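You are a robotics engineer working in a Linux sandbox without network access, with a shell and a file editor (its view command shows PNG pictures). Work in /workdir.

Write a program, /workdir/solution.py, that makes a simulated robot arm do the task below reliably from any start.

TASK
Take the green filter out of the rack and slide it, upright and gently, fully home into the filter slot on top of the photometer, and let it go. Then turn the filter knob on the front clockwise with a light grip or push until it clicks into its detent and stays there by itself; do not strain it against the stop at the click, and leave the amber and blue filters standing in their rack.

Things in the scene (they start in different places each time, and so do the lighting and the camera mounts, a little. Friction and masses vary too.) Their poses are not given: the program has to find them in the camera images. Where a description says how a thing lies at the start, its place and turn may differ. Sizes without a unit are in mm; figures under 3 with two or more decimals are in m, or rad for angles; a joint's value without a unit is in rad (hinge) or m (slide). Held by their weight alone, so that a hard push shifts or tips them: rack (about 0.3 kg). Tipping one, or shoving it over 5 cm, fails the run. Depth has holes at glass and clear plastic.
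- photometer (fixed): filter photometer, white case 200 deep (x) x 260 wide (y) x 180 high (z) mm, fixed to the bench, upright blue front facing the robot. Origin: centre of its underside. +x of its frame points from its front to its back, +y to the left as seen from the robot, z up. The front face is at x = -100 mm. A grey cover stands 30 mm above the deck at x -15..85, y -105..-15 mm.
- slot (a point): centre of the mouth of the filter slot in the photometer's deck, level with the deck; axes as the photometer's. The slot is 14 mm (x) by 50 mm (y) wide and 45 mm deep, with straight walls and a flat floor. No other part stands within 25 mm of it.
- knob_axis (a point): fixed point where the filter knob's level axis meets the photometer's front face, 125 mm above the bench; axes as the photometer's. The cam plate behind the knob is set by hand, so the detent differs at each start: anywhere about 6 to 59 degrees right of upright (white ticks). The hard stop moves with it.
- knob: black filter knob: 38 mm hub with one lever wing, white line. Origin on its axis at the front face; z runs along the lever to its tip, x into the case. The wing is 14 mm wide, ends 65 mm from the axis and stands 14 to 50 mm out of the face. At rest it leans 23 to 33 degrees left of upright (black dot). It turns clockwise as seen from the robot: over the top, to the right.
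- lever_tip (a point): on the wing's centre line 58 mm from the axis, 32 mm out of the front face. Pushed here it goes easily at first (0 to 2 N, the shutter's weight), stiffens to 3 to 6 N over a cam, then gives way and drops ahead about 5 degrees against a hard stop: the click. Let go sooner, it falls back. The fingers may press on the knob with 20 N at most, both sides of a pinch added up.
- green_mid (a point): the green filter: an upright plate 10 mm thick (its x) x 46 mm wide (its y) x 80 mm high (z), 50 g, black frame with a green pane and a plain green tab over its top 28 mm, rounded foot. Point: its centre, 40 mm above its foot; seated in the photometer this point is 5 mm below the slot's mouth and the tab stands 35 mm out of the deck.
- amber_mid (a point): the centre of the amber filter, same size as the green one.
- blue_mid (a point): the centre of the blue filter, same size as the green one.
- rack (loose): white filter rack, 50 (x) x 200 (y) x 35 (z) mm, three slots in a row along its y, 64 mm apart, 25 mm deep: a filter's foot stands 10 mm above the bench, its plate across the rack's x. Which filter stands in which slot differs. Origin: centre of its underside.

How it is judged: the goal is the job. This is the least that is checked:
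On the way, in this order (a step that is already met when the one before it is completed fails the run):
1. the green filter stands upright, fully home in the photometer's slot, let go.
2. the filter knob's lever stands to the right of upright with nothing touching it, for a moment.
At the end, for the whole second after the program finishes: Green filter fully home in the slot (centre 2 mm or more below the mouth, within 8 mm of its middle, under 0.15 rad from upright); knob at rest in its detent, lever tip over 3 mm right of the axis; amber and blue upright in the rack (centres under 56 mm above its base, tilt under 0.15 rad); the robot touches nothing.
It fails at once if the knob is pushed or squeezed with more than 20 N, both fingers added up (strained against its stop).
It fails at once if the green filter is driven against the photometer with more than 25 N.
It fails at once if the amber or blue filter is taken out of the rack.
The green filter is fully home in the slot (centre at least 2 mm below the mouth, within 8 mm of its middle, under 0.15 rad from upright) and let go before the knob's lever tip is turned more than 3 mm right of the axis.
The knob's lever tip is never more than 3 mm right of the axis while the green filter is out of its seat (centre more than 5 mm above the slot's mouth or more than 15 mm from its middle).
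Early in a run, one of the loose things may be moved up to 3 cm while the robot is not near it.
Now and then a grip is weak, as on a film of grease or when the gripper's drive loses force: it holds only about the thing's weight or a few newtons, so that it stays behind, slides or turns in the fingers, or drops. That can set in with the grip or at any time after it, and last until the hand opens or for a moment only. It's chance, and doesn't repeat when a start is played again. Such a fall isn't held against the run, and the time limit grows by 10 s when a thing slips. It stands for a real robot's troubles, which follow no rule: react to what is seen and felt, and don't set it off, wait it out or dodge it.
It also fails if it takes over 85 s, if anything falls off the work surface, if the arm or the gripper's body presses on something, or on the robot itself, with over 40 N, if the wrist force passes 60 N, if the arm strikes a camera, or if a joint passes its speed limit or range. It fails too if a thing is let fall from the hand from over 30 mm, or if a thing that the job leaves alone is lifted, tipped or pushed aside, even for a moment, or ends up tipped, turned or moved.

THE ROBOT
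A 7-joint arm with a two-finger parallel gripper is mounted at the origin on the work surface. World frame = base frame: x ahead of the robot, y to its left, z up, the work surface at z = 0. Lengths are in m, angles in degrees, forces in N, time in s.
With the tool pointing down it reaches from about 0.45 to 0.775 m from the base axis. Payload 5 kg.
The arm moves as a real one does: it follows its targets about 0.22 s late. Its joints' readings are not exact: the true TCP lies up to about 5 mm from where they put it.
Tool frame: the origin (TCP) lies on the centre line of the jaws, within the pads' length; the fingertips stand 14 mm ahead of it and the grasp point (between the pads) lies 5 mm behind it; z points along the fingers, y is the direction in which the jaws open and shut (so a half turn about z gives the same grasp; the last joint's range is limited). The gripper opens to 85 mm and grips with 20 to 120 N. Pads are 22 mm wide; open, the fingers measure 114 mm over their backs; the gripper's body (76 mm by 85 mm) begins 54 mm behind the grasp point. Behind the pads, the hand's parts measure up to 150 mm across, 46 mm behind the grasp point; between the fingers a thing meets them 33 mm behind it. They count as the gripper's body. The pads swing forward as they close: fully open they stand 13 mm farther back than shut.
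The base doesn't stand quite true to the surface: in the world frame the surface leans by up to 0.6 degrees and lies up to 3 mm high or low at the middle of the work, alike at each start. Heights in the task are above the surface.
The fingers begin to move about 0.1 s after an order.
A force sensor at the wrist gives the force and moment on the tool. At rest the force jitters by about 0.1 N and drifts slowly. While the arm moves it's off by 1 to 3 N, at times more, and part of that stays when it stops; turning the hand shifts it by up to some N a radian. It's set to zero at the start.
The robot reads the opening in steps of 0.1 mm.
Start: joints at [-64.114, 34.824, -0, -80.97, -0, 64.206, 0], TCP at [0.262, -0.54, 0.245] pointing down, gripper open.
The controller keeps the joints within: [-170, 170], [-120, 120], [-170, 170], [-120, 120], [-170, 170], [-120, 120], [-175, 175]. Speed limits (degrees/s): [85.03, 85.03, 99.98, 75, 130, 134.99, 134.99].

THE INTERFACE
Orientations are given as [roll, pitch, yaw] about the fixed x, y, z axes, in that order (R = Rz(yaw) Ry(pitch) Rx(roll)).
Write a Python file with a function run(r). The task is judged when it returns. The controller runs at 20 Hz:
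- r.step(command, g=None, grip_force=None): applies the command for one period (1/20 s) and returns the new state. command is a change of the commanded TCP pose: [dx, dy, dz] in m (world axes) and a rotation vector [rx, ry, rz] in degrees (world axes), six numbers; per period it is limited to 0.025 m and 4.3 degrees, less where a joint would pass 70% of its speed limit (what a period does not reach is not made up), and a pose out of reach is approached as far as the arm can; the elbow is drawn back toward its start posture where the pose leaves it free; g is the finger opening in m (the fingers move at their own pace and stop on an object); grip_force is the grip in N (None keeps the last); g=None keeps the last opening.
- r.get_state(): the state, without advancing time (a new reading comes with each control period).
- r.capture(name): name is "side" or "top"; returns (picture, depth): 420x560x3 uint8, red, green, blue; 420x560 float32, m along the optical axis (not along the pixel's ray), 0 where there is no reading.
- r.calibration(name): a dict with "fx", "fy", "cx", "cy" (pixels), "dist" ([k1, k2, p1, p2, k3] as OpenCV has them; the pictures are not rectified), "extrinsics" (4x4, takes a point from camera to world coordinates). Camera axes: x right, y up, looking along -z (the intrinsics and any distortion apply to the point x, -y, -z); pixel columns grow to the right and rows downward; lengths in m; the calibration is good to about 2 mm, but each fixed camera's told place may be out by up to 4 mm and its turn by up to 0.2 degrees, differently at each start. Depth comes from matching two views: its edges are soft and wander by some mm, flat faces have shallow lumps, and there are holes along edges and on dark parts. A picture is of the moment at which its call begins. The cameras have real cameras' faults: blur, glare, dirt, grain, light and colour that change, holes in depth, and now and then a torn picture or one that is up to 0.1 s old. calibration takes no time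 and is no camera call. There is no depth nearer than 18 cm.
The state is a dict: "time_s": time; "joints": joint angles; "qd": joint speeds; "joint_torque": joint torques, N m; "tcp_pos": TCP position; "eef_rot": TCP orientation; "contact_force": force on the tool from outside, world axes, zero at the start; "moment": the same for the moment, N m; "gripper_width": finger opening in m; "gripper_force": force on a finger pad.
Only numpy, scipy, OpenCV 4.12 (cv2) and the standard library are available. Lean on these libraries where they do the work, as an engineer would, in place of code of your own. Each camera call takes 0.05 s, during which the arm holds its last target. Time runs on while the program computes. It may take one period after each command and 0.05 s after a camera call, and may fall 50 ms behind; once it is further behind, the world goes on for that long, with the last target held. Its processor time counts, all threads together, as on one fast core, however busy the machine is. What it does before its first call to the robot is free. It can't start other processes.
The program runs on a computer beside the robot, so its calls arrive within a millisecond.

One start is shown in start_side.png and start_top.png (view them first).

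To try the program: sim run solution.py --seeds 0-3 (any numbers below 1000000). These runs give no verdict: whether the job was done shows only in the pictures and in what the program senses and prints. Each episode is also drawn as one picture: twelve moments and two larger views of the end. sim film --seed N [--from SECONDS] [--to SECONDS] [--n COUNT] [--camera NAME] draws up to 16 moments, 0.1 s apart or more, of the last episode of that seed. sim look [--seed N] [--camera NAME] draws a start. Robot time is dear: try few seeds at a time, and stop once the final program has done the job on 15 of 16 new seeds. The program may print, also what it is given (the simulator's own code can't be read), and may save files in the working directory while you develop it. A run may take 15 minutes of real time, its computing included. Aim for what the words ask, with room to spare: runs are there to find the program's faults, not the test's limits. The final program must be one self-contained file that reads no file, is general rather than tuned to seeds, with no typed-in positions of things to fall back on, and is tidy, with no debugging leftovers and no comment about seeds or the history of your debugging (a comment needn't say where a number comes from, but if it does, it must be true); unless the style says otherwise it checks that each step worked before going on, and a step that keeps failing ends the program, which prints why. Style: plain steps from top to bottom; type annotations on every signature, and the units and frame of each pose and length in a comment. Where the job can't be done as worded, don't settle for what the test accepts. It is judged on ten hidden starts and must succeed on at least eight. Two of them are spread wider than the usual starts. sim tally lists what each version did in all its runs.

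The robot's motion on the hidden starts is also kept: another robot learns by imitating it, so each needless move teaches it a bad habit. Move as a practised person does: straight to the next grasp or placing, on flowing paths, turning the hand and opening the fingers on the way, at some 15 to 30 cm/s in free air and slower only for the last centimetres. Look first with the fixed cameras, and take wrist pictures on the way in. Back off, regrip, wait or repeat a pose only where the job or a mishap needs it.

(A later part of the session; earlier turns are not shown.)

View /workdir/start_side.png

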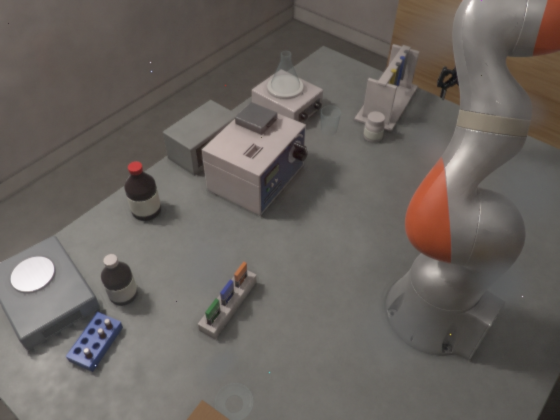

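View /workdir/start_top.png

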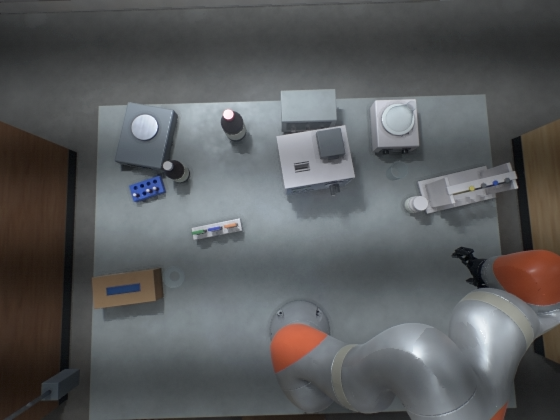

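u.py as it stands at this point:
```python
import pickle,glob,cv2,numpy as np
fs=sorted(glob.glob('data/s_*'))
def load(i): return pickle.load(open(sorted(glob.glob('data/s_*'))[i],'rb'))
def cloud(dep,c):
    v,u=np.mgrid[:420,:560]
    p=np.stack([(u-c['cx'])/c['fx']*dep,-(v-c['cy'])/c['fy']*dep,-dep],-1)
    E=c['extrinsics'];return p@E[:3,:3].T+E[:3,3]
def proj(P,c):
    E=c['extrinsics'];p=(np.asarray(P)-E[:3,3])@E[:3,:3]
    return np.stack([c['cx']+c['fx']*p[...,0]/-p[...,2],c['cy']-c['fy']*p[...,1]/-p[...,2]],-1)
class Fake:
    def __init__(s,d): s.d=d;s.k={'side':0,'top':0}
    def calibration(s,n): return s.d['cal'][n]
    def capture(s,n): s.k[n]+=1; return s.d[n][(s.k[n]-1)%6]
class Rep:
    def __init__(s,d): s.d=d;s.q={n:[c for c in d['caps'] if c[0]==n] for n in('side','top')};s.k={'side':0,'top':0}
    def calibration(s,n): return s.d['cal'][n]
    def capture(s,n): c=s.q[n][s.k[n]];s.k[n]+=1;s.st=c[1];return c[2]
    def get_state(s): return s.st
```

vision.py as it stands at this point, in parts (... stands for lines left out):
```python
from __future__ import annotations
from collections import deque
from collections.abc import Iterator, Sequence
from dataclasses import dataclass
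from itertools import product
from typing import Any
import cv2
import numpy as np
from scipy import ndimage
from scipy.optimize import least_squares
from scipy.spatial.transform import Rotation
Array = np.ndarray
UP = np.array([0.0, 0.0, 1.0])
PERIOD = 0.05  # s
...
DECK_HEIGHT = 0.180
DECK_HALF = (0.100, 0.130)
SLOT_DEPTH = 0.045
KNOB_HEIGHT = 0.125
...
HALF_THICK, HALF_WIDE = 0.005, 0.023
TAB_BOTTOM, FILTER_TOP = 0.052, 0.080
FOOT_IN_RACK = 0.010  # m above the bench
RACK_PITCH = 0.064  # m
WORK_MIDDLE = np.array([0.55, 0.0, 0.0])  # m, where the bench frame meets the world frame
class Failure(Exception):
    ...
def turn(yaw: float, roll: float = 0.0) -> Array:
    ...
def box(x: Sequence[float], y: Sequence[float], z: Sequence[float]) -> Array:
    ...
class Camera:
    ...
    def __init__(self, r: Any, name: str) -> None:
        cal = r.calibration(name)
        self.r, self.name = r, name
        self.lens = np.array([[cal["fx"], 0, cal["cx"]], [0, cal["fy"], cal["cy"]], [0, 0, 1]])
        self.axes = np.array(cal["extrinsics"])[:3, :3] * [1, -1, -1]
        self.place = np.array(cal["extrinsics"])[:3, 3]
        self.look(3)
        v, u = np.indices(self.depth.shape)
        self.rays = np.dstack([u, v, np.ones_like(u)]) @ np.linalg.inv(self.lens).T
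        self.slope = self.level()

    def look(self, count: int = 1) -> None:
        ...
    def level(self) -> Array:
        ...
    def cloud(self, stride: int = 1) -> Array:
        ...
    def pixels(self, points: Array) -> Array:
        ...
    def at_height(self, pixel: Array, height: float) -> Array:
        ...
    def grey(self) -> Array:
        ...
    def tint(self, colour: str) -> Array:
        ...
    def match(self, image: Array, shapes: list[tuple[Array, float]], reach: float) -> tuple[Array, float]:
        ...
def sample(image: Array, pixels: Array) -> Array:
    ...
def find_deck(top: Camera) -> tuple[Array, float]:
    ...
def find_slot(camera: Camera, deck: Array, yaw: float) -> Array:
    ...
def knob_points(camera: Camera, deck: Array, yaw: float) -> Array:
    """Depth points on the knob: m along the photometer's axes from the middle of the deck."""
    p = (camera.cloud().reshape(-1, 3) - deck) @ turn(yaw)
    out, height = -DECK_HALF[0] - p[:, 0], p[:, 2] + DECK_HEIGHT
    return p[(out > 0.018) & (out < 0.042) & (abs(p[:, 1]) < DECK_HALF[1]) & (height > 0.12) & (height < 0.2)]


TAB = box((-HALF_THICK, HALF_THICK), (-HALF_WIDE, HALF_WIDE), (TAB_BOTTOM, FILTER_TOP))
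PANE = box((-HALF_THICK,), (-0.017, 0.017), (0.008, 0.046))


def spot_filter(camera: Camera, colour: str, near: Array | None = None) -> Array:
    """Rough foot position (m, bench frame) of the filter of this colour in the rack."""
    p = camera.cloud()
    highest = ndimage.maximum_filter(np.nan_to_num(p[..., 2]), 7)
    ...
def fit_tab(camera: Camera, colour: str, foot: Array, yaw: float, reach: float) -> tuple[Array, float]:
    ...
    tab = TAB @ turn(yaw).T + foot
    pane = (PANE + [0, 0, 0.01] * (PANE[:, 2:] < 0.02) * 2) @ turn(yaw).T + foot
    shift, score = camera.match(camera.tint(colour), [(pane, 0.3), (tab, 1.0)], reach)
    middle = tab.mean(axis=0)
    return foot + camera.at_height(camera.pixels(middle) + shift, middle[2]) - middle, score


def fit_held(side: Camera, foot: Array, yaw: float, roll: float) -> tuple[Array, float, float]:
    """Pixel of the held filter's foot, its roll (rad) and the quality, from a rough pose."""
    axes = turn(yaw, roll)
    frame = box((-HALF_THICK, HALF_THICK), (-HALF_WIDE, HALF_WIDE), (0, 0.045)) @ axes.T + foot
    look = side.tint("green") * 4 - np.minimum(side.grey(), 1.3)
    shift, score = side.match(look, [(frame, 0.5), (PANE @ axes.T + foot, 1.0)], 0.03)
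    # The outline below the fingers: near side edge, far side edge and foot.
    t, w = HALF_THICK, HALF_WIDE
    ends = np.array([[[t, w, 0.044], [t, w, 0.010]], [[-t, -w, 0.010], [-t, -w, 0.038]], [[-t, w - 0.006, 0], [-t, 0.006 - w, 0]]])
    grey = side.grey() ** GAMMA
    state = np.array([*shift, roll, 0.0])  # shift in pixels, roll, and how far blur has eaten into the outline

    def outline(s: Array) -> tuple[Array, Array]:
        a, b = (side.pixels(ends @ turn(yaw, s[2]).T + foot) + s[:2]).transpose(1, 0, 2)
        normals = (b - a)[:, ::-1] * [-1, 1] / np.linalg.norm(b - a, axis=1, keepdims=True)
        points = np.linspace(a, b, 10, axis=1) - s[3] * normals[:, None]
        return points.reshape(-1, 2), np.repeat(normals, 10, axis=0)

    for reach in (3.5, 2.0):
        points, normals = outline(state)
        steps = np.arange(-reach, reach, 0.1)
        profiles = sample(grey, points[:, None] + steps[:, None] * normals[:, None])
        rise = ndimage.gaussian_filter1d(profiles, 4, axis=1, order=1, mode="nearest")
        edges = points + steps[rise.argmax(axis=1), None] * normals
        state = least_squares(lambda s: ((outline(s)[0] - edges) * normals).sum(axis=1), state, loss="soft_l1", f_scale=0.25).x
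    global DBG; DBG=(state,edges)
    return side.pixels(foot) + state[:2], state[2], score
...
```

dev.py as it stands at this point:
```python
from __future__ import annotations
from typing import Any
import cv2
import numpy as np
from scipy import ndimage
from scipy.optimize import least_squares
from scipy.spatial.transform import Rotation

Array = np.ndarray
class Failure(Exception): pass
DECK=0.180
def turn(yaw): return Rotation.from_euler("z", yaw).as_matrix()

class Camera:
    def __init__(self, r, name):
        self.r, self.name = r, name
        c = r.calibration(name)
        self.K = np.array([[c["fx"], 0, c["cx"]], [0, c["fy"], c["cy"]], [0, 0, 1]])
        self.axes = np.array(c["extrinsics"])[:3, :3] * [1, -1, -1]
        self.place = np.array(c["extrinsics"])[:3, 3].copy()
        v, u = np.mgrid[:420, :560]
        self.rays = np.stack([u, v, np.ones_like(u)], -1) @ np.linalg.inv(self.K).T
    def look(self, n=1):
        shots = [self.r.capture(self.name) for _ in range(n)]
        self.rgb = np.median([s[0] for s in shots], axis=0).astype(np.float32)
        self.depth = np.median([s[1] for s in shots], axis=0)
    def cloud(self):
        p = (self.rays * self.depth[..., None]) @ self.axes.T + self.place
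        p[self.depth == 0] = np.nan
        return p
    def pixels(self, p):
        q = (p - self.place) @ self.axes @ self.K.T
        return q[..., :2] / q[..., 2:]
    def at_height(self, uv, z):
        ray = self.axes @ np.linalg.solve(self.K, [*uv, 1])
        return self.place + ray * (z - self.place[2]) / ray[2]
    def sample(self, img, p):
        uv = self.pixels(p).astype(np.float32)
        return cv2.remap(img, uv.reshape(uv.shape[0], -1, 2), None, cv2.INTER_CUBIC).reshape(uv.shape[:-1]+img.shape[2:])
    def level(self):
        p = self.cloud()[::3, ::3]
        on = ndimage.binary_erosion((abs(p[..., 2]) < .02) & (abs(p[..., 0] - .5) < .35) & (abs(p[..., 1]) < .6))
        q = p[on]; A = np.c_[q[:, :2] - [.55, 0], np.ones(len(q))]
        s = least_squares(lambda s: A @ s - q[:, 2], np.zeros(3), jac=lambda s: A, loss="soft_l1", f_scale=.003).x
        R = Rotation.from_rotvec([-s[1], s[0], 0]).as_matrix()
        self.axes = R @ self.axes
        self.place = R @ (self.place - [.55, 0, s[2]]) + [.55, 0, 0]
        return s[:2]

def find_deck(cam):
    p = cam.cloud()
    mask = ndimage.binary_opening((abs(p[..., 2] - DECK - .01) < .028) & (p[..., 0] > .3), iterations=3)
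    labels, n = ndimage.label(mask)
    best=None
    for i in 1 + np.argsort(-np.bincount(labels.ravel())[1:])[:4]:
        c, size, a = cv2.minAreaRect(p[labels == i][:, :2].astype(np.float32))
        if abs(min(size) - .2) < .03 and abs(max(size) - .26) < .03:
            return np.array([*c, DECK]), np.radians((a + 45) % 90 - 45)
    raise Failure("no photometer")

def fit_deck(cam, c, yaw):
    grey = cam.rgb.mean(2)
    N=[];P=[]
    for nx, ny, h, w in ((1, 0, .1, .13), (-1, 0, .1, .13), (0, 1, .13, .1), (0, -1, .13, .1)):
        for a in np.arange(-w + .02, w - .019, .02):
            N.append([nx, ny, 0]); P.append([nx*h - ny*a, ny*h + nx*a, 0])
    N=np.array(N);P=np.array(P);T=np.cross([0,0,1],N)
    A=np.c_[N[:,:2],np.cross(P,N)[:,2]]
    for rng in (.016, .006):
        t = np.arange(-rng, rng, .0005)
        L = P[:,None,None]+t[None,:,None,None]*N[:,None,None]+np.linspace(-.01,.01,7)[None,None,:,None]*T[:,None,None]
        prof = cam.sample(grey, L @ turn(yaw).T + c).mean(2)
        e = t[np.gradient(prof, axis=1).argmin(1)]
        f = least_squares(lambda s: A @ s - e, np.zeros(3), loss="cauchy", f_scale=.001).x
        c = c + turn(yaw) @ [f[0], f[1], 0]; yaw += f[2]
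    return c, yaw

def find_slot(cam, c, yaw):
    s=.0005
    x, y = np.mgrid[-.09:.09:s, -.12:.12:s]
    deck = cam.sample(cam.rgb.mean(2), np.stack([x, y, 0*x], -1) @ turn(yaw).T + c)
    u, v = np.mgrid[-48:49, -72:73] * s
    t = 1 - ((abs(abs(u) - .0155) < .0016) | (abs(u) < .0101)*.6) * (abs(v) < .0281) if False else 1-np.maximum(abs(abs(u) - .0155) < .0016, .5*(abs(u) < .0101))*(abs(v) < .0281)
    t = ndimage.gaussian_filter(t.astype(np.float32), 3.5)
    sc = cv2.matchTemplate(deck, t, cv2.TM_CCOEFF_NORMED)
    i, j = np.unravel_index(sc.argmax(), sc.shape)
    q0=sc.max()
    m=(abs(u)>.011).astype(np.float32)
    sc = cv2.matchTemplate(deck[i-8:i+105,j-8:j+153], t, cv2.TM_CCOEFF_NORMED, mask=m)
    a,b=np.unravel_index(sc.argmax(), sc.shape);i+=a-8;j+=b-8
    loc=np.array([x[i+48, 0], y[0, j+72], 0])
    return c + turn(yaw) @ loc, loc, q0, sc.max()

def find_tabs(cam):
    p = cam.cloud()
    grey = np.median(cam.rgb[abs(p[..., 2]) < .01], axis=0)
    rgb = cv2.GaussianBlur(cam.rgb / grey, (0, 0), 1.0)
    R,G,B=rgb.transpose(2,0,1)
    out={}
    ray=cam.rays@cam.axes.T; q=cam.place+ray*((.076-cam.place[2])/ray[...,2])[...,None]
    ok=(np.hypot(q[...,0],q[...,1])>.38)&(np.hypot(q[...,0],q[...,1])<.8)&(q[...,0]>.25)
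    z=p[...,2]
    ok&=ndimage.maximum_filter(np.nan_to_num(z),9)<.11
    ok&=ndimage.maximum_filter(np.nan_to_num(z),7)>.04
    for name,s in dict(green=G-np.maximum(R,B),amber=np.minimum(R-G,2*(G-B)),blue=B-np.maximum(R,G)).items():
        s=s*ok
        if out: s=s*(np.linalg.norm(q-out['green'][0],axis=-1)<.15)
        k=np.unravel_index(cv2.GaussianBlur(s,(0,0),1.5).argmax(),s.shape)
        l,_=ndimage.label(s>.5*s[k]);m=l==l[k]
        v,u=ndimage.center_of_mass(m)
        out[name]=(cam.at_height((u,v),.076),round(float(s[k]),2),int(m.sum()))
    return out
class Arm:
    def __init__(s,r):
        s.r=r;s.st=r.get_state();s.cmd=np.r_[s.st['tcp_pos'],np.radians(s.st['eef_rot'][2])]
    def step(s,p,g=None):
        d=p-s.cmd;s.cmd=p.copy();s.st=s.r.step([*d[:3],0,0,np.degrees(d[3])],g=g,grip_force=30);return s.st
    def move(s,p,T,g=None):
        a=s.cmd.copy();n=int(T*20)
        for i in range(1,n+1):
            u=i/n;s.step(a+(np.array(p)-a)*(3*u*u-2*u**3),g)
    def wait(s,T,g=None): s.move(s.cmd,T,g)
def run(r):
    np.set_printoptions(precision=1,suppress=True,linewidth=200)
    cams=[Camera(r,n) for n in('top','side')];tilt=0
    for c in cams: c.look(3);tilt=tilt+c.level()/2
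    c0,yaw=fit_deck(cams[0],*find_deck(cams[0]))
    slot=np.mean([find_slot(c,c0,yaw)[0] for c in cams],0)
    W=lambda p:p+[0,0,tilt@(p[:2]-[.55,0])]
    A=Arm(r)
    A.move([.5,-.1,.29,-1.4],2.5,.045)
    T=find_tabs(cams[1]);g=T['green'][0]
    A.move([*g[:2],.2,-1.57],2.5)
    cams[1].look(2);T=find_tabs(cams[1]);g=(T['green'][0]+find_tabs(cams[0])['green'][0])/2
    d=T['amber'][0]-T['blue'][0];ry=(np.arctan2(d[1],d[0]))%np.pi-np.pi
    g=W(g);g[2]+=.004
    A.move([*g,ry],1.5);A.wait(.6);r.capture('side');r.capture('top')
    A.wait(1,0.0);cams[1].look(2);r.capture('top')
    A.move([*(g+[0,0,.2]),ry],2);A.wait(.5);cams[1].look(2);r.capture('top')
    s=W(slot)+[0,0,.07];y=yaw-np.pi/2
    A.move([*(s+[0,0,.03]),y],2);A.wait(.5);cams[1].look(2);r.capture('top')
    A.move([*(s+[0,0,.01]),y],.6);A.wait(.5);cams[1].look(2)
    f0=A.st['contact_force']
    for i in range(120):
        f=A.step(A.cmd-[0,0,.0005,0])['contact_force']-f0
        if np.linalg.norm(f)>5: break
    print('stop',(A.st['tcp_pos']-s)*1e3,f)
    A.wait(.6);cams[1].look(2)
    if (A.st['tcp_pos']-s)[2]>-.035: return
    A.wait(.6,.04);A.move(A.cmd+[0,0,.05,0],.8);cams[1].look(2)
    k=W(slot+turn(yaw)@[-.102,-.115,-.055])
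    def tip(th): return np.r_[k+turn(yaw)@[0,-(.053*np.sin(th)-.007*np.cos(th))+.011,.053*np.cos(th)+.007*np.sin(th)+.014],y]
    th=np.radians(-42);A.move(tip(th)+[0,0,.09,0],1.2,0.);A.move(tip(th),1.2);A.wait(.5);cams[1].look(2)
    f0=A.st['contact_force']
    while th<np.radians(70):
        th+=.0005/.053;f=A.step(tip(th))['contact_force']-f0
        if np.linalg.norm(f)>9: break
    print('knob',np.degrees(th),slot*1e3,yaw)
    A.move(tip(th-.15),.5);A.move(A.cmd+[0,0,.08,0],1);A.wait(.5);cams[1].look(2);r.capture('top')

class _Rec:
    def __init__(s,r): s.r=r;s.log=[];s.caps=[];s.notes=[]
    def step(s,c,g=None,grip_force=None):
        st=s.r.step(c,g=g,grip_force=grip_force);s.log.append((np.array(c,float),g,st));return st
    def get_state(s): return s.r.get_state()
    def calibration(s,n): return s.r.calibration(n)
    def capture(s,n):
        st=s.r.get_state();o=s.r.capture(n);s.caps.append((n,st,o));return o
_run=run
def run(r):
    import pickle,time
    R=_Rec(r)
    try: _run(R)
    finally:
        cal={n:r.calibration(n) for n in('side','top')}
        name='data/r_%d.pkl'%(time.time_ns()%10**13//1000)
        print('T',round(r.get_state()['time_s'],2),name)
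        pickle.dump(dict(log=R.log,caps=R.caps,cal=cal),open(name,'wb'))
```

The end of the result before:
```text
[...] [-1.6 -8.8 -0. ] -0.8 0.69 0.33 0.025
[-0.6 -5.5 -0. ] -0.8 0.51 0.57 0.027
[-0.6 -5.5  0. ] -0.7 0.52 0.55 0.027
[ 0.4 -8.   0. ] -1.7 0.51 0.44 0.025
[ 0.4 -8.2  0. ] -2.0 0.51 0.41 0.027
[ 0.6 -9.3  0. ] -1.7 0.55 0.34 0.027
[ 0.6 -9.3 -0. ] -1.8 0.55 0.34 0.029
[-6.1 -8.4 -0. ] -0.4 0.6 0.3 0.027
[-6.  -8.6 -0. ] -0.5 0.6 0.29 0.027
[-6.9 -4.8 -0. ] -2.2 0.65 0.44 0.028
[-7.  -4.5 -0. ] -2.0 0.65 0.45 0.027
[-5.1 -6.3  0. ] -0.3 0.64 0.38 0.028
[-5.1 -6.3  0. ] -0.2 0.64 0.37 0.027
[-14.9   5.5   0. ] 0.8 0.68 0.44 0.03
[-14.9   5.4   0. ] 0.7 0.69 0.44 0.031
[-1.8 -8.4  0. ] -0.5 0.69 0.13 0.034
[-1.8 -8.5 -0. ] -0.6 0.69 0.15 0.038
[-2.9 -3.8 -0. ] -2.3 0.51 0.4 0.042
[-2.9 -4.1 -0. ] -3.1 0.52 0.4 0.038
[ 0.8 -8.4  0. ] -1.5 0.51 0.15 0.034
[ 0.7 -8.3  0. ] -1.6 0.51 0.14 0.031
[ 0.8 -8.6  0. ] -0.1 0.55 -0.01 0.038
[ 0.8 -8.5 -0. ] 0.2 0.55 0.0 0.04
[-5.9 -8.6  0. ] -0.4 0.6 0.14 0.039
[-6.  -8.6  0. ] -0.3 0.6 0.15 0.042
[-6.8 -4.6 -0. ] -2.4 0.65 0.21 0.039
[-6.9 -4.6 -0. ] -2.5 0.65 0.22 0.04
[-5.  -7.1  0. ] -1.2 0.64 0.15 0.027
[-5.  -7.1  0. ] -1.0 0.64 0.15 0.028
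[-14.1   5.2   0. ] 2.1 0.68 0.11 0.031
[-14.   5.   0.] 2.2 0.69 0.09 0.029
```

```bash
cd /workdir; cat > v2.py <<'E'
from u import *
import vision,time,sys
from vision import *
from scipy.special import ndtr
np.set_printoptions(precision=2,suppress=True,linewidth=200)
def inside(px,poly):
    h=cv2.convexHull(poly.astype(np.float32),returnPoints=False)[:,0];a=poly[h];e=np.roll(a,-1,0)-a
    n=e[:,::-1]*[-1,1]/np.linalg.norm(e,axis=1,keepdims=True)
    return px@n.T-(a*n).sum(1)
def fit(c,bg,foot,yaw,uv,G,free,show=False):
    t,w=.005,.023
    def shapes(s):
        R=turn(yaw,s[2]);P=lambda b:c.pixels(b@R.T+foot)+s[:2]
        dw,pw,p0,p1,z0=s[4:9]*1e-3
        W=w+dw
        return [P(box((-t,t),(-W,W),(z0,.08))),P(box((-t,t),(W,),(z0,.08))),P(box((-t,),(-pw,pw),(p0,p1))),P(box((-t,t),(W,),(.052,.08)))]
    s0=np.array([*uv,0,.8,0,17,8,46,0.])
    u0=np.round(c.pixels(foot)+uv).astype(int);v,u=np.mgrid[-28:12,-18:19];px=np.c_[u.ravel(),v.ravel()]+u0
    zone=c.pixels(box((-.012,.012),(-.033,.033),(-.01,.034))@turn(yaw).T+foot)+uv
    zone2=c.pixels(box((-.002,.012),(.023,.03),(0,.056))@turn(yaw).T+foot)+uv
    m=(inside(px,zone).min(1)>0)|(inside(px,zone2).min(1)>0);px=px[m]
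    I=(c.rgb[px[:,1],px[:,0]]/255.)**G;B=(bg[px[:,1],px[:,0]]/255.)**G
    q=(px-px.mean(0))/10
    def res(x,full=False):
        s=s0.copy();s[free]=x
        al=[ndtr(inside(px,p)/s[3]).prod(1) for p in shapes(s)];o=[]
        for k in range(3):
            b=B[:,k]*(1-al[0]);A=np.c_[np.array(al).T,b,b*q[:,0],b*q[:,1]]
            o.append(A@np.linalg.solve(A.T@A+1e-6*np.eye(7),A.T@I[:,k]))
        o=np.array(o).T
        return o if full else (o-I).ravel()/I.max()
    f=least_squares(res,s0[free],loss='soft_l1',f_scale=.03,diff_step=None,xtol=1e-4,ftol=1e-4)
    s=s0.copy();s[free]=f.x
    ims=[]
    for a in(I,res(f.x,True),abs(res(f.x,True)-I)*5):
        im=np.zeros((40*37,3));im[m]=a.clip(0,1)**(1/G if len(ims)<2 else 1);ims.append(im.reshape(40,37,3)[...,::-1]*255)
    return s,np.std(f.fun),np.vstack(ims)
if __name__=='__main__':
 for G,free in ((1,list(range(8))),(2.2,list(range(8))),(2.2,[0,1,2,3]),(2.2,[0,1,3])):
  ims=[];print(G,free)
  for f in sorted(glob.glob('data/r_*'))[-2:]:
    d=pickle.load(open(f,'rb'));r=Rep(d)
    cams=[Camera(r,n) for n in('top','side')];c=cams[1];bg=c.rgb.copy()
    for k in range(4):
        r.k['side']=len(r.q['side'])-8+2*k
        c.look();p=r.st['tcp_pos'];foot=p-[0,0,.070];yaw=np.radians(r.st['eef_rot'][2]+90)
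        px,roll,sc=fit_held(c,foot,yaw,0)
        if k==3 and len(ims)>4: px=c.pixels(foot)+uv
        t=time.process_time()
        s,e,im=fit(c,bg,foot,yaw,px-c.pixels(foot),G,free);ims.append(im);uv=s[:2]
        print((c.at_height(c.pixels(foot)+s[:2],foot[2])-foot)[:2]*1e3,round(np.degrees(s[2]),1),s[3:],round(e,4),round(time.process_time()-t,3))
  if len(free)==8: cv2.imwrite('data/o.png',cv2.resize(np.hstack(ims).astype(np.uint8),None,fx=6,fy=6,interpolation=0))
E
OMP_NUM_THREADS=1 python3 v2.py
```

View /workdir/data/o.png

```text
1 [0, 1, 2, 3, 4, 5, 6, 7]
[-0.61 -9.18] 0.6 [ 0.74 -0.79 14.3  13.47 38.77  0.  ] 0.0386 0.078
[  1.1  -10.68] -0.1 [ 0.86  0.7  14.86  9.74 60.59  0.  ] 0.0345 0.105
[ 0.73 -9.86] -0.1 [ 0.93 -0.09 13.74  5.48 67.01  0.  ] 0.0352 0.085
[-0.24 -8.57] 1.3 [ 0.92 -0.16 15.2   4.43 60.96  0.  ] 0.0385 0.074
[-4.39 -9.65] -0.4 [ 0.82 -0.67 15.    9.04 38.3   0.  ] 0.0547 0.117
[-3.73 -7.19] -0.3 [ 0.77 -1.06 13.45 11.8  39.25  0.  ] 0.0328 0.077
[-4.47 -6.84] 0.0 [ 0.78 -0.93 14.19  9.35 36.87  0.  ] 0.0343 0.086
[-5.6  -5.82] -0.9 [ 0.87 -1.03 14.14 11.17 39.77  0.  ] 0.0391 0.077
2.2 [0, 1, 2, 3, 4, 5, 6, 7]
[-1.3  -8.78] 0.2 [ 0.67 -0.24 14.14 15.15 39.49  0.  ] 0.0307 0.054
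[  0.66 -10.43] -0.2 [ 0.78  1.92 14.9  10.22 62.23  0.  ] 0.0383 0.126
[ 0.59 -9.64] -0.4 [  0.88   1.12  13.98   0.74 103.54   0.  ] 0.0351 0.067
[-0.33 -8.18] 1.2 [ 0.84  0.99 14.63  2.55 61.33  0.  ] 0.0394 0.085
[-5.13 -9.28] -0.9 [ 0.71 -0.33 13.76 13.14 38.55  0.  ] 0.0572 0.084
[-4.46 -6.  ] 0.1 [ 0.74 -0.19 13.16 15.97 40.25  0.  ] 0.0374 0.104
[-5.13 -6.15] -0.4 [ 0.8   0.03 13.87 15.75 40.67  0.  ] 0.0398 0.076
[-6.27 -5.27] -2.1 [ 0.94  0.16 13.56 19.07 44.22  0.  ] 0.0424 0.093
2.2 [0, 1, 2, 3]
[-1.29 -8.93] 0.2 [ 0.68  0.   17.    8.   46.    0.  ] 0.0328 0.027
[ 0.69 -8.63] -0.3 [ 0.77  0.   17.    8.   46.    0.  ] 0.0417 0.041
[ 0.41 -8.9 ] -1.1 [ 0.81  0.   17.    8.   46.    0.  ] 0.0387 0.025
[-0.43 -8.04] 0.1 [ 0.78  0.   17.    8.   46.    0.  ] 0.0422 0.025
[-5.04 -9.42] -1.2 [ 0.76  0.   17.    8.   46.    0.  ] 0.06 0.04
[-4.45 -6.03] 0.2 [ 0.75  0.   17.    8.   46.    0.  ] 0.0378 0.042
[-5.18 -6.14] -0.4 [ 0.8  0.  17.   8.  46.   0. ] 0.0402 0.025
[-6.36 -5.27] -1.9 [ 0.91  0.   17.    8.   46.    0.  ] 0.0422 0.035
2.2 [0, 1, 3]
[-1.29 -8.99] 0.0 [ 0.67  0.   17.    8.   46.    0.  ] 0.0329 0.023
[ 0.7  -8.55] 0.0 [ 0.76  0.   17.    8.   46.    0.  ] 0.0417 0.03
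[ 0.41 -8.45] 0.0 [ 0.8  0.  17.   8.  46.   0. ] 0.0389 0.021
[-0.43 -8.07] 0.0 [ 0.77  0.   17.    8.   46.    0.  ] 0.0422 0.02
[-5.02 -8.93] 0.0 [ 0.78  0.   17.    8.   46.    0.  ] 0.0603 0.038
[-4.48 -6.1 ] 0.0 [ 0.75  0.   17.    8.   46.    0.  ] 0.0379 0.036
[-5.15 -5.99] 0.0 [ 0.8  0.  17.   8.  46.   0. ] 0.0403 0.021
[-6.29 -4.47] 0.0 [ 0.88  0.   17.    8.   46.    0.  ] 0.0443 0.022
```

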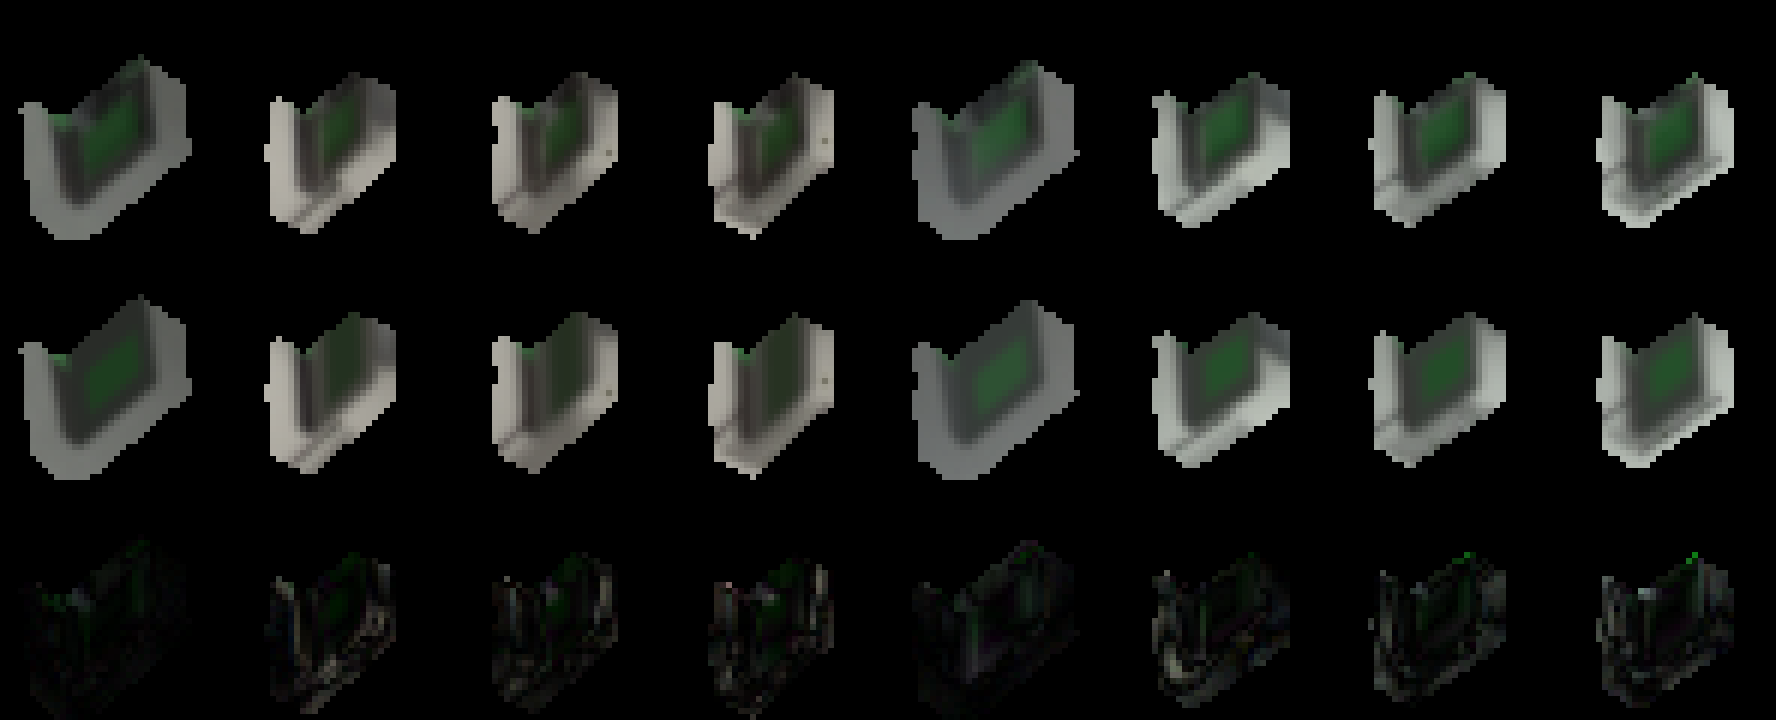

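```bash
cd /workdir; python3 - <<'E'
s=open('vision.py').read()
s=s[:s.index('def fit_held')]
s=s.replace("from scipy.spatial.transform import Rotation\n","from scipy.spatial.transform import Rotation\nfrom scipy.special import ndtr\n")
s=s.replace("PANE = box((-HALF_THICK,), (-0.017, 0.017), (0.008, 0.046))","PANE = box((-HALF_THICK,), (-0.016, 0.016), (0.009, 0.045))")
s=s.replace("        self.slope = self.level()\n","        self.slope = self.level()\n        self.first = self.rgb\n")
s+='''def clearance(pixels: Array, corners: Array) -> Array:
    """How far each pixel lies inside each edge of the corners' convex hull, in pixels."""
    hull = corners[cv2.convexHull(np.float32(corners), returnPoints=False)[:, 0]]
    edges = np.roll(hull, -1, axis=0) - hull
    normals = edges[:, ::-1] * [-1, 1] / np.linalg.norm(edges, axis=1, keepdims=True)
    return pixels @ normals.T - (hull * normals).sum(axis=1)


def fit_held(side: Camera, foot: Array, yaw: float, roll: float) -> tuple[Array, float, float]:
    """Pixel of the held filter's foot, its roll (rad) and the misfit, from a rough pose.

    A blurred drawing of the part below the fingers is laid over the first picture of the scene
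    and moved until it looks like the latest picture.
    """
    t, w = HALF_THICK, HALF_WIDE
    body = box((-t, t), (-w, w), (0, FILTER_TOP))
    faces = [body, body[body[:, 1] > 0], PANE, TAB[TAB[:, 1] > 0]]

    def drawn(corners: Array, s: Array) -> Array:
        return side.pixels(corners @ turn(yaw, s[2]).T + foot) + s[:2]

    green, dark = side.tint("green") * 4, -np.minimum(side.grey(), 1.3)
    lower = box((-t, t), (-w, w), (0, 0.045))
    shift, _ = side.match(green + dark, [(lower @ turn(yaw, roll).T + foot, 0.6),
                                         (PANE @ turn(yaw, roll).T + foot, 1.0)], 0.03)
    state = np.array([*shift, roll, 0.8])  # shift in pixels, roll in rad, blur in pixels
    for _ in range(2):
        grid = np.mgrid[-22:23, -32:14].reshape(2, -1).T + np.int32(side.pixels(foot) + state[:2])
        zones = box((-0.012, 0.012), (-0.033, 0.033), (-0.01, 0.034)), box((0, 0.012), (w, 0.03), (0, 0.056))
        pixels = grid[np.any([clearance(grid, drawn(z, state)).min(axis=1) > 0 for z in zones], axis=0)]
        seen, behind = ((p[pixels[:, 1], pixels[:, 0]] / 255.0) ** 2.2 for p in (side.rgb, side.first))
        light = np.c_[np.ones(len(pixels)), (pixels - pixels.mean(axis=0)) / 10]

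        def misfit(s: Array) -> Array:
            cover = np.array([ndtr(clearance(pixels, drawn(f, s)) / s[3]).prod(axis=1) for f in faces]).T
            errors = []
            for channel in range(3):
                parts = np.c_[cover, light * (behind[:, [channel]] * (1 - cover[:, :1]))]
                errors.append(parts @ np.linalg.lstsq(parts, seen[:, channel])[0] - seen[:, channel])
            return np.concatenate(errors) / seen.max()

        fit = least_squares(misfit, state, loss="soft_l1", f_scale=0.03, x_scale=[1, 1, 0.1, 1],
                            ftol=1e-3, max_nfev=12)
        moved, state = np.linalg.norm(fit.x[:2] - state[:2]), fit.x
        if moved < 1.5:
            break
    return side.pixels(foot) + state[:2], state[2], float(np.std(fit.fun))
'''
open('vision.py','w').write(s)
E
cat > main.py <<'E'


class Arm:
    """Moves the hand, pointing down, along straight legs whose corners and ends are smoothed.

    A pose is [x, y, z, yaw, roll]: the TCP in m in the bench frame, and the hand's axes
    turn(yaw, roll) in rad, with the jaws along x.
    """

    SMOOTH = np.hanning(10)[1:-1] / np.hanning(10).sum()
    TURN_RATE = 0.8  # rad/s

    def __init__(self, r: Any, slope: Array) -> None:
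        self.r, self.state = r, r.get_state()
        self.lean = Rotation.from_rotvec([slope[1], -slope[0], 0])  # bench axes in the world frame
        self.opening = self.state["gripper_width"]  # m
        self.zero = np.zeros(3)  # N, force reading when nothing is touched
        self.sent = self.pose()
        self.halt()

    def pose(self) -> Array:
        """The measured pose."""
        place = self.lean.inv().apply(self.state["tcp_pos"] - WORK_MIDDLE) + WORK_MIDDLE
        tool = Rotation.from_euler("xyz", self.state["eef_rot"], degrees=True)
        yaw, roll, _ = (self.lean.inv() * tool * TOOL_IN_HAND.inv()).as_euler("ZXY")
        return np.array([*place, yaw, roll])

    def force(self) -> Array:
        """Force on the hand since tare, N."""
        return self.state["contact_force"] - self.zero

    def tare(self) -> None:
        """Take the present force as no contact."""
        self.zero = np.array(self.state["contact_force"])

    def halt(self, back: Array | float = 0.0) -> None:
        """Drop the path and aim at the measured pose, shifted by back (m), at once."""
        self.aim = self.pose()
        self.aim[:3] += back
        self.legs: deque[tuple[Array, float]] = deque()
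        self.recent = np.tile(self.aim, (len(self.SMOOTH), 1))

    def nudge(self, shift: Array) -> None:
        """Shift the whole path at once, m."""
        delta = np.r_[shift, 0, 0]
        self.aim, self.recent = self.aim + delta, self.recent + delta
        self.legs = deque((pose + delta, speed) for pose, speed in self.legs)

    def tick(self) -> None:
        """Advance along the path for one period."""
        left = PERIOD
        while self.legs and left > 0:
            goal, speed = self.legs[0]
            gap = goal - self.aim
            needed = max(np.linalg.norm(gap[:3]) / speed, abs(gap[3:]).max() / self.TURN_RATE)
            self.aim = self.aim + gap * left / needed if needed > left else self.legs.popleft()[0]
            left -= needed
        self.recent = np.vstack([self.recent[1:], self.aim])
        target = self.SMOOTH @ self.recent
        spin = Rotation.from_matrix(turn(*target[3:]) @ turn(*self.sent[3:]).T).as_rotvec(degrees=True)
        command = self.lean.apply([target[:3] - self.sent[:3], spin]).ravel()
        self.state, self.sent = self.r.step(command, g=self.opening, grip_force=GRIP), target

    def follow(self, legs: Sequence[tuple[Array, float]], within: float = 0.001) -> Iterator[None]:
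        """Run through legs (pose, speed in m/s), yielding each period, until within (m) of their end."""
        self.legs = deque(legs)
        end, still = legs[-1][0], 0
        while len(self.legs) > 1 or np.linalg.norm(self.pose()[:3] - end[:3]) > within or (
                self.legs and within < 0.005):
            self.tick()
            yield
            end = self.legs[-1][0] if self.legs else self.aim
            still = 0 if self.legs else still + 1
            if still > 30:
                raise Failure("the arm does not reach its goal")

    def move(self, legs: Sequence[tuple[Array, float]], within: float = 0.001) -> None:
        """Like follow, for a path that should be free: a knock ends the program."""
        for _ in self.follow(legs, within):
            if np.linalg.norm(self.state["contact_force"]) > 15:
                self.halt(0.005 * self.state["contact_force"] / np.linalg.norm(self.state["contact_force"]))
                self.wait(0.3)
                raise Failure("the hand met something on its way")

    def wait(self, seconds: float) -> None:
        """Let this long pass on the present path."""
        for _ in range(round(seconds / PERIOD)):
            self.tick()

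    def holds(self) -> bool:
        """Whether the fingers are shut on something as thick as a filter."""
        return abs(self.state["gripper_width"] - 2 * HALF_THICK) < 0.003


TOOL_IN_HAND = Rotation.from_euler("xyz", [180, 0, -90], degrees=True)
GRIP = 40.0  # N
FAST, MEDIUM = 0.27, 0.15  # m/s
FINGERTIP = 0.014  # m ahead of the TCP
PAD_HALF = 0.011  # m
HOLD_HEIGHT = 0.070  # m from the filter's foot up to the TCP
HOVER = 0.035  # m from the slot's mouth up to the foot while it is measured
INNER_REACH = 0.46  # m


def pose(place: Array, yaw: float, roll: float = 0.0) -> Array:
    return np.array([*place, yaw, roll])


@dataclass
class Photometer:
    yaw: float
    slot: Array
    slot_seen: Array
    knob: Array


@dataclass
class Rack:
    yaw: float
    feet: dict[str, Array]
    offset: Array


def find_photometer(top: Camera, side: Camera) -> Photometer:
    deck, yaw = find_deck(top)
    from_top, from_side = find_slot(top, deck, yaw), find_slot(side, deck, yaw)
    if np.linalg.norm(from_top - from_side) > 0.02:
        raise Failure("the cameras disagree about the slot")
    points = knob_points(top, deck, yaw)
    if len(points) < 10:
        raise Failure("the knob is not in sight")
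    knob = deck + turn(yaw) @ [-DECK_HALF[0], points[:, 1].mean() - 0.0105, KNOB_HEIGHT - DECK_HEIGHT]
    print('knob', points[:, 1].mean()*1e3, len(points), knob_points(side, deck+from_side-from_top, yaw)[:,1].mean()*1e3, 'slot', from_top*1e3, from_side*1e3, 'yaw', np.degrees(yaw))
    return Photometer(yaw, (from_top + from_side) / 2, from_side, knob + (from_side - from_top) / 2)


def row_yaw(feet: Sequence[Array]) -> float:
    dx, dy = cv2.fitLine(np.float32(feet)[:, :2], cv2.DIST_L2, 0, 0.01, 0.01)[:2, 0]
    return float(np.arctan(-dx / dy))


def find_rack(top: Camera, side: Camera, meter: Photometer) -> Rack:
    green = spot_filter(side, "green")
    feet = {"green": green, "amber": spot_filter(side, "amber", green), "blue": spot_filter(side, "blue", green)}
    yaw = row_yaw(list(feet.values()))
    fits = {c: fit_tab(side, c, foot, yaw, 0.015) for c, foot in feet.items()}
    feet = {c: f[0] for c, f in fits.items()}
    yaw = row_yaw(list(feet.values()))
    above, score = fit_tab(top, "green", feet["green"], yaw, 0.02)
    print('rack', feet["green"]*1e3, np.degrees(yaw), [round(f[1],2) for f in fits.values()], (above-feet["green"])*1e3, round(score,2))
    if fits["green"][1] < 0.6:
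        raise Failure("no green filter")
    return Rack(yaw, feet, (above - feet["green"]) / 2 if score > 0.7 else meter.slot - meter.slot_seen)


def pick(arm: Arm, side: Camera, rack: Rack) -> Array:
    def last_legs() -> list[tuple[Array, float]]:
        grasp = rack.feet["green"] + rack.offset + HOLD_HEIGHT * UP
        return [(pose(grasp + 0.10 * UP, rack.yaw), FAST), (pose(grasp + 0.025 * UP, rack.yaw), MEDIUM), (pose(grasp, rack.yaw), 0.08)]

    arm.opening = 0.045
    start, end = arm.pose(), last_legs()[0][0].copy()
    way = np.linspace(start, end, 9)[1:-1]
    way[:, :2] *= np.maximum(1, INNER_REACH / np.linalg.norm(way[:, :2], axis=1, keepdims=True))
    way[:, 2] = [.26,.26,.26,.26,.26,.255,.24]
    arm.move([(p, FAST) for p in way] + last_legs()[:1], within=0.13)
    side.look()
    foot, score = fit_tab(side, "green", rack.feet["green"], rack.yaw, 0.045)
    shift = foot - rack.feet["green"]
    print('relook', shift*1e3, round(score,2), arm.state['time_s'])
    if score > 0.6 and np.linalg.norm(shift) > 0.002:
        fits = {c: fit_tab(side, c, f + shift, rack.yaw, 0.02) for c, f in rack.feet.items()}
        rack.feet = {c: f[0] for c, f in fits.items()}
        print('moved', [round(f[1],2) for f in fits.values()], np.degrees(row_yaw(list(rack.feet.values()))))
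    arm.move(last_legs(), within=0.003)
    arm.opening = 0.0
    arm.wait(0.45)
    grasp = arm.pose()
    held = (rack.feet["green"] - grasp[:3]) @ turn(grasp[3])
    held[0] = -(rack.offset @ turn(grasp[3]))[0]
    return held


def carry(arm: Arm, meter: Photometer, held: Array) -> bool:
    start = arm.pose()
    hover = meter.slot_seen + HOVER * UP - turn(meter.yaw) @ held
    away = start[:3] - hover
    near = hover + away * [1, 1, 0] * min(1, 0.12 / np.linalg.norm(away[:2])) + 0.015 * UP
    legs = [(start + [0, 0, 0.03, 0, 0], 0.1), (start + [0, 0, 0.11, 0, 0], FAST), (pose(near, meter.yaw), FAST),
            (pose(hover + 0.012 * UP, meter.yaw), 0.2), (pose(hover, meter.yaw), 0.1)]
    for _ in arm.follow(legs, within=0.002):
        if not arm.holds():
            return False
    return True


def measure(arm: Arm, side: Camera, held: Array, roll: float) -> tuple[Array, float]:
    arm.wait(0.05)
    arm.tare()
    side.look(3)
    arm.state = arm.r.get_state()
    hand = arm.pose()
    axes = turn(*hand[3:])
    foot = hand[:3] + axes @ held
    pixel, seen_roll, misfit = fit_held(side, foot, hand[3], 0.0)
    seen = side.at_height(pixel, foot[2])
    print('held', held*1e3, 'd', (seen - foot) @ axes*1e3, 'roll', np.degrees(seen_roll), 'misfit', round(misfit, 3), arm.state['time_s'])
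    return (seen - hand[:3]) @ axes, seen_roll


def lower(arm: Arm, meter: Photometer, held: Array) -> float:
    mouth = meter.slot_seen - turn(meter.yaw) @ held
    profile = [(0.02, 0.06), (0.008, 0.05), (-0.005, 0.012), (0.006 - SLOT_DEPTH, 0.035), (-0.005 - SLOT_DEPTH, 0.008)]
    for _ in arm.follow([(pose(mouth + z * UP, meter.yaw), speed) for z, speed in profile]):
        force = arm.force()
        if force[2] > 3 or np.linalg.norm(force) > 8:
            height = arm.pose()[2] - mouth[2]
            arm.halt(0.002 * UP)
            print('touch', round(height*1e3,1), force)
            return height
        if np.linalg.norm(force[:2]) > 1.5:
            arm.nudge(force * [1, 1, 0] * 2.5e-5)
    return arm.pose()[2] - mouth[2]


def probe(arm, meter):
    pass


def turn_knob(arm: Arm, side: Camera, meter: Photometer) -> None:
    axes = turn(meter.yaw)
    def at(y: float, z: float) -> Array:
        return pose(meter.knob + axes @ [-0.032, y + PAD_HALF, z + FINGERTIP], meter.yaw)
    def on_lever(a: float) -> Array:
        return at(0.007 * np.cos(a) - 0.051 * np.sin(a), 0.051 * np.cos(a) + 0.007 * np.sin(a))
    arm.opening = 0.03
    arm.wait(0.25)
    out = arm.pose() + [0, 0, 0.045, 0, 0]
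    start = at(0.054, 0.038)
    over = np.r_[start[:2], out[2] - .01, start[3:]]
    for _ in arm.follow([(out, MEDIUM), (over, 0.2), (start, MEDIUM)], within=0.012):
        if arm.pose()[2] > out[2] - 0.018:
            arm.opening = 0.0
    side.look()
    foot, score = fit_tab(side, "green", meter.slot_seen - SLOT_DEPTH * UP, meter.yaw, 0.03)
    print('seated', (foot - meter.slot_seen)*1e3, score, arm.state['time_s'])
    arm.move([(start, MEDIUM)], within=0.003)
    arm.tare()
    log=[]
    for _ in arm.follow([(at(0.04, 0.04), 0.04)] + [(on_lever(a), 0.02) for a in np.radians(np.arange(0, 80, 5))]):
        y, z = ((arm.pose()[:3] - meter.knob) @ axes)[1:] - [PAD_HALF, FINGERTIP]
        angle = np.arctan2(-y, z) + 0.007 / 0.051
        ahead = axes @ [0, -np.cos(angle), -np.sin(angle)]
        push = -arm.force() @ ahead
        log.append(f"{np.degrees(angle):.0f}:{push:.1f}")
        if np.linalg.norm(arm.force()) > 8:
            arm.halt(-0.004 * ahead)
            break
    print(' '.join(log))
    arm.move([(arm.aim + [0, 0, 0.07, 0, 0], MEDIUM)], within=.003)
    side.look(3)


def run(r: Any) -> None:
    np.set_printoptions(precision=1,suppress=True,linewidth=200)
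    try:
        top, side = Camera(r, "top"), Camera(r, "side")
        meter = find_photometer(top, side)
        rack = find_rack(top, side, meter)
        arm = Arm(r, (top.slope + side.slope) / 2)
        held = pick(arm, side, rack)
        if not carry(arm, meter, held):
            arm.halt(); arm.wait(1); side.look(3); top.look(3)
            raise Failure("lost")
        held, roll = measure(arm, side, held, 0.0)
        height = lower(arm, meter, held)
        if height > 0.004 - SLOT_DEPTH:
            arm.wait(.5); side.look(3)
            raise Failure("missed")
        probe(arm, meter)
        turn_knob(arm, side, meter)
    except Failure as why:
        print("Stopped:", why)
E
cat > probe_hook.py <<'E'

def probe(arm, meter):
    arm.wait(.5);p0=arm.aim.copy();R=turn(meter.yaw);o=[]
    for ax in(0,1):
        e=[]
        for sg in(1,-1):
            arm.move([(p0,.02)],within=.0002);arm.wait(.2);arm.tare();d=R[:,ax]*sg
            for _ in arm.follow([(p0+np.r_[d*.007,0,0],.003)]):
                if -arm.force()@d>1.2: break
            e.append((arm.pose()-p0)[:3]@R[:,ax]*1e3);arm.halt(-.001*d)
        o.append(e)
    arm.move([(p0,.02)],within=.0002)
    print('WALLS',np.array(o).ravel(),'centre',np.mean(o,1))
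E
cat vision.py main.py probe_hook.py rec.py > dev.py; sim run dev.py --seeds 0-2
```

```text
seed 0: ran (28.3 s, 0.4 s of it while the program computed)
  peaks (forces smoothed over 0.04 s; joint_speed as a share of its limit): {'wrist_N': 18.12, 'joint_speed': 0.43}
  printed:
    knob -53.69923967103401 56 -48.39774989222317 slot [658.7 -22.9 180. ] [654.  -26.3 180. ] yaw 5.23096009829847
    rack [557.  275.1  10. ] 7.0006886209428405 [0.91, 0.83, 0.89] [5. 4. 0.] 0.94
    relook [0. 0. 0.] 0.91 3.7667
    held [ -2.7  -1.7 -70.2] d [ 1.9 -1.9  0. ] roll 0.30528827292515254 misfit 0.038 8.4667
    touch -44.6 [-1.7  0.9 12. ]
    WALLS [ 2.7 -1.1  1.5 -2.7] centre [ 0.8 -0.6]
    seated [ -1.4   1.6 -45. ] 0.9760391116142273 21.8667
    -46:0.2 -46:0.3 -47:0.2 -47:0.3 -47:0.4 -46:0.6 -46:0.5 -45:0.5 -45:0.6 -44:0.1 -42:0.0 -41:-0.0 -40:0.1 -39:-0.1 -38:0.7 -36:0.5 -35:0.1 -34:-0.0 -33:0.0 -32:-0.3 -31:0.0 -30:0.4 -29:0.4 -28:0.3 -27:0.4 -26:0.9 -25:0.3 -24:0.5 -23:1.0 -22:0.5 -21:0.5 -20:0.6 -19:0.5 -17:0.7 -16:0.5 -15:0.7 -14:0.5 -13:0.9 -12:1.1 -11:1.1 -10:1.0 -8:0.8 -7:0.8 -6:0.7 -5:0.6 -4:0.7 -3:0.5 -2:0.5 -1:0.6 1:1.2 2:1.5 3:1.5 4:1.2 5:1.3 6:1.3 7:1.3 8:1.3 9:1.4 11:1.2 12:1.5 13:1.4 14:1.6 15:1.7 16:1.4 17:1.9 18:1.9 19:2.2 21:2.3 22:2.6 23:3.1 24:4.0 25:5.0 26:6.0 27:6.5
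    T 26.92 data/r_25805666.pkl
seed 1: ran (28.0 s, 0.3 s of it while the program computed)
  peaks (forces smoothed over 0.04 s; joint_speed as a share of its limit): {'wrist_N': 17.56, 'joint_speed': 0.5}
  printed:
    knob -47.08555229351374 63 -43.61852845247043 slot [657.2 -59.9 180. ] [657.1 -66.4 180. ] yaw -5.501606879164629
    rack [480.4 223.5  10. ] -8.363161949972291 [0.91, 0.94, 0.94] [ 0.2  8.  -0. ] 0.95
    relook [-0.  1. -0.] 0.93 3.55
    held [  0.5  -4.  -70. ] d [-4.8  6.1  0. ] roll -0.10586837023258427 misfit 0.031 8.35
    touch -43.5 [-1.7  0.1 11.9]
    WALLS [ 1.6 -2.2  2.7 -1.6] centre [-0.3  0.5]
    seated [ -2.4  -0.5 -45. ] 0.9727919101715088 21.85
    -46:-0.3 -46:-0.2 -47:-0.2 -47:-0.4 -47:-0.2 -46:-0.3 -46:-0.4 -45:-0.0 -45:-0.2 -44:-0.5 -42:-0.2 -41:-0.1 -40:-0.6 -39:-0.6 -38:-0.3 -36:-0.1 -35:-0.2 -34:-0.2 -33:-0.1 -32:-0.2 -31:0.3 -30:0.2 -29:-0.2 -28:0.1 -27:-0.2 -26:-0.0 -25:-0.3 -24:0.5 -23:0.2 -22:0.3 -21:0.4 -20:0.1 -19:0.2 -17:0.6 -16:0.4 -15:0.3 -14:0.3 -13:0.6 -12:1.2 -11:1.3 -10:0.8 -8:0.3 -7:0.7 -6:0.7 -5:0.7 -4:0.7 -3:0.5 -2:1.2 -1:1.1 1:1.4 2:1.2 3:1.2 4:1.5 5:1.6 6:1.4 7:1.3 8:1.1 9:1.3 11:1.9 12:1.7 13:1.9 14:2.0 15:2.1 16:2.1 17:2.3 18:2.7 19:3.1 20:4.1 22:5.0 23:6.1 24:6.9
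    T 26.7 data/r_31721498.pkl
seed 2: ran (30.27 s, 0.42 s of it while the program computed)
  peaks (forces smoothed over 0.04 s; joint_speed as a share of its limit): {'wrist_N': 9.32, 'joint_speed': 0.48}
  printed:
    knob -47.1070942603052 46 -41.67084460366896 slot [637.8  -3.9 180. ] [639.5   1.9 180. ] yaw -7.14562889263343
    rack [527.4 321.6  10. ] -3.0365558962507486 [0.91, 0.9, 0.9] [-3.  -3.1  0. ] 0.97
    relook [ 0. -0.  0.] 0.89 3.9667
    held [  1.4   1.6 -70.1] d [3.3 0.1 0. ] roll -0.7443191227433209 misfit 0.02 8.7667
    touch -46.3 [-0.3  0.3  3.1]
    WALLS [ 3.3 -0.5  5.8 -1.8] centre [1.4 2. ]
    seated [ -0.8   2.  -45. ] 0.9681268930435181 23.6667
    -46:0.0 -46:-0.2 -47:0.3 -47:0.3 -47:0.3 -46:0.4 -46:0.6 -45:0.3 -45:0.6 -44:0.2 -42:0.2 -41:0.0 -40:-0.1 -39:0.1 -38:-0.1 -36:0.2 -35:-0.3 -34:0.1 -33:0.4 -32:0.4 -31:-0.0 -30:0.3 -29:0.6 -28:0.6 -27:0.4 -26:0.4 -25:0.5 -24:0.6 -23:0.5 -22:0.5 -21:0.4 -20:0.4 -18:0.4 -17:1.7 -16:0.3 -15:1.1 -14:0.7 -13:0.7 -12:0.9 -11:1.1 -10:1.0 -8:0.7 -7:0.7 -6:0.9 -5:1.0 -4:0.5 -3:0.8 -2:1.2 -1:1.0 1:1.1 2:1.1 3:1.4 4:1.1 5:1.0 6:0.4 7:0.8 8:0.9 9:1.0 11:1.2 12:1.6 13:1.6 14:1.7 15:1.5 16:1.5 17:1.8 18:1.6 19:1.7 21:2.1 22:2.2 23:2.4 24:2.7 25:2.2 26:2.0 27:2.5 28:2.3 29:3.2 30:4.5 32:6.0 33:6.5 34:7.4
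    T 28.97 data/r_42554142.pkl
seed 0 drawn, picture: /workdir/pics/film_13_0.png
seed 1 drawn, picture: /workdir/pics/film_13_1.png
seed 2 drawn, picture: /workdir/pics/film_13_2.png
3 run
```

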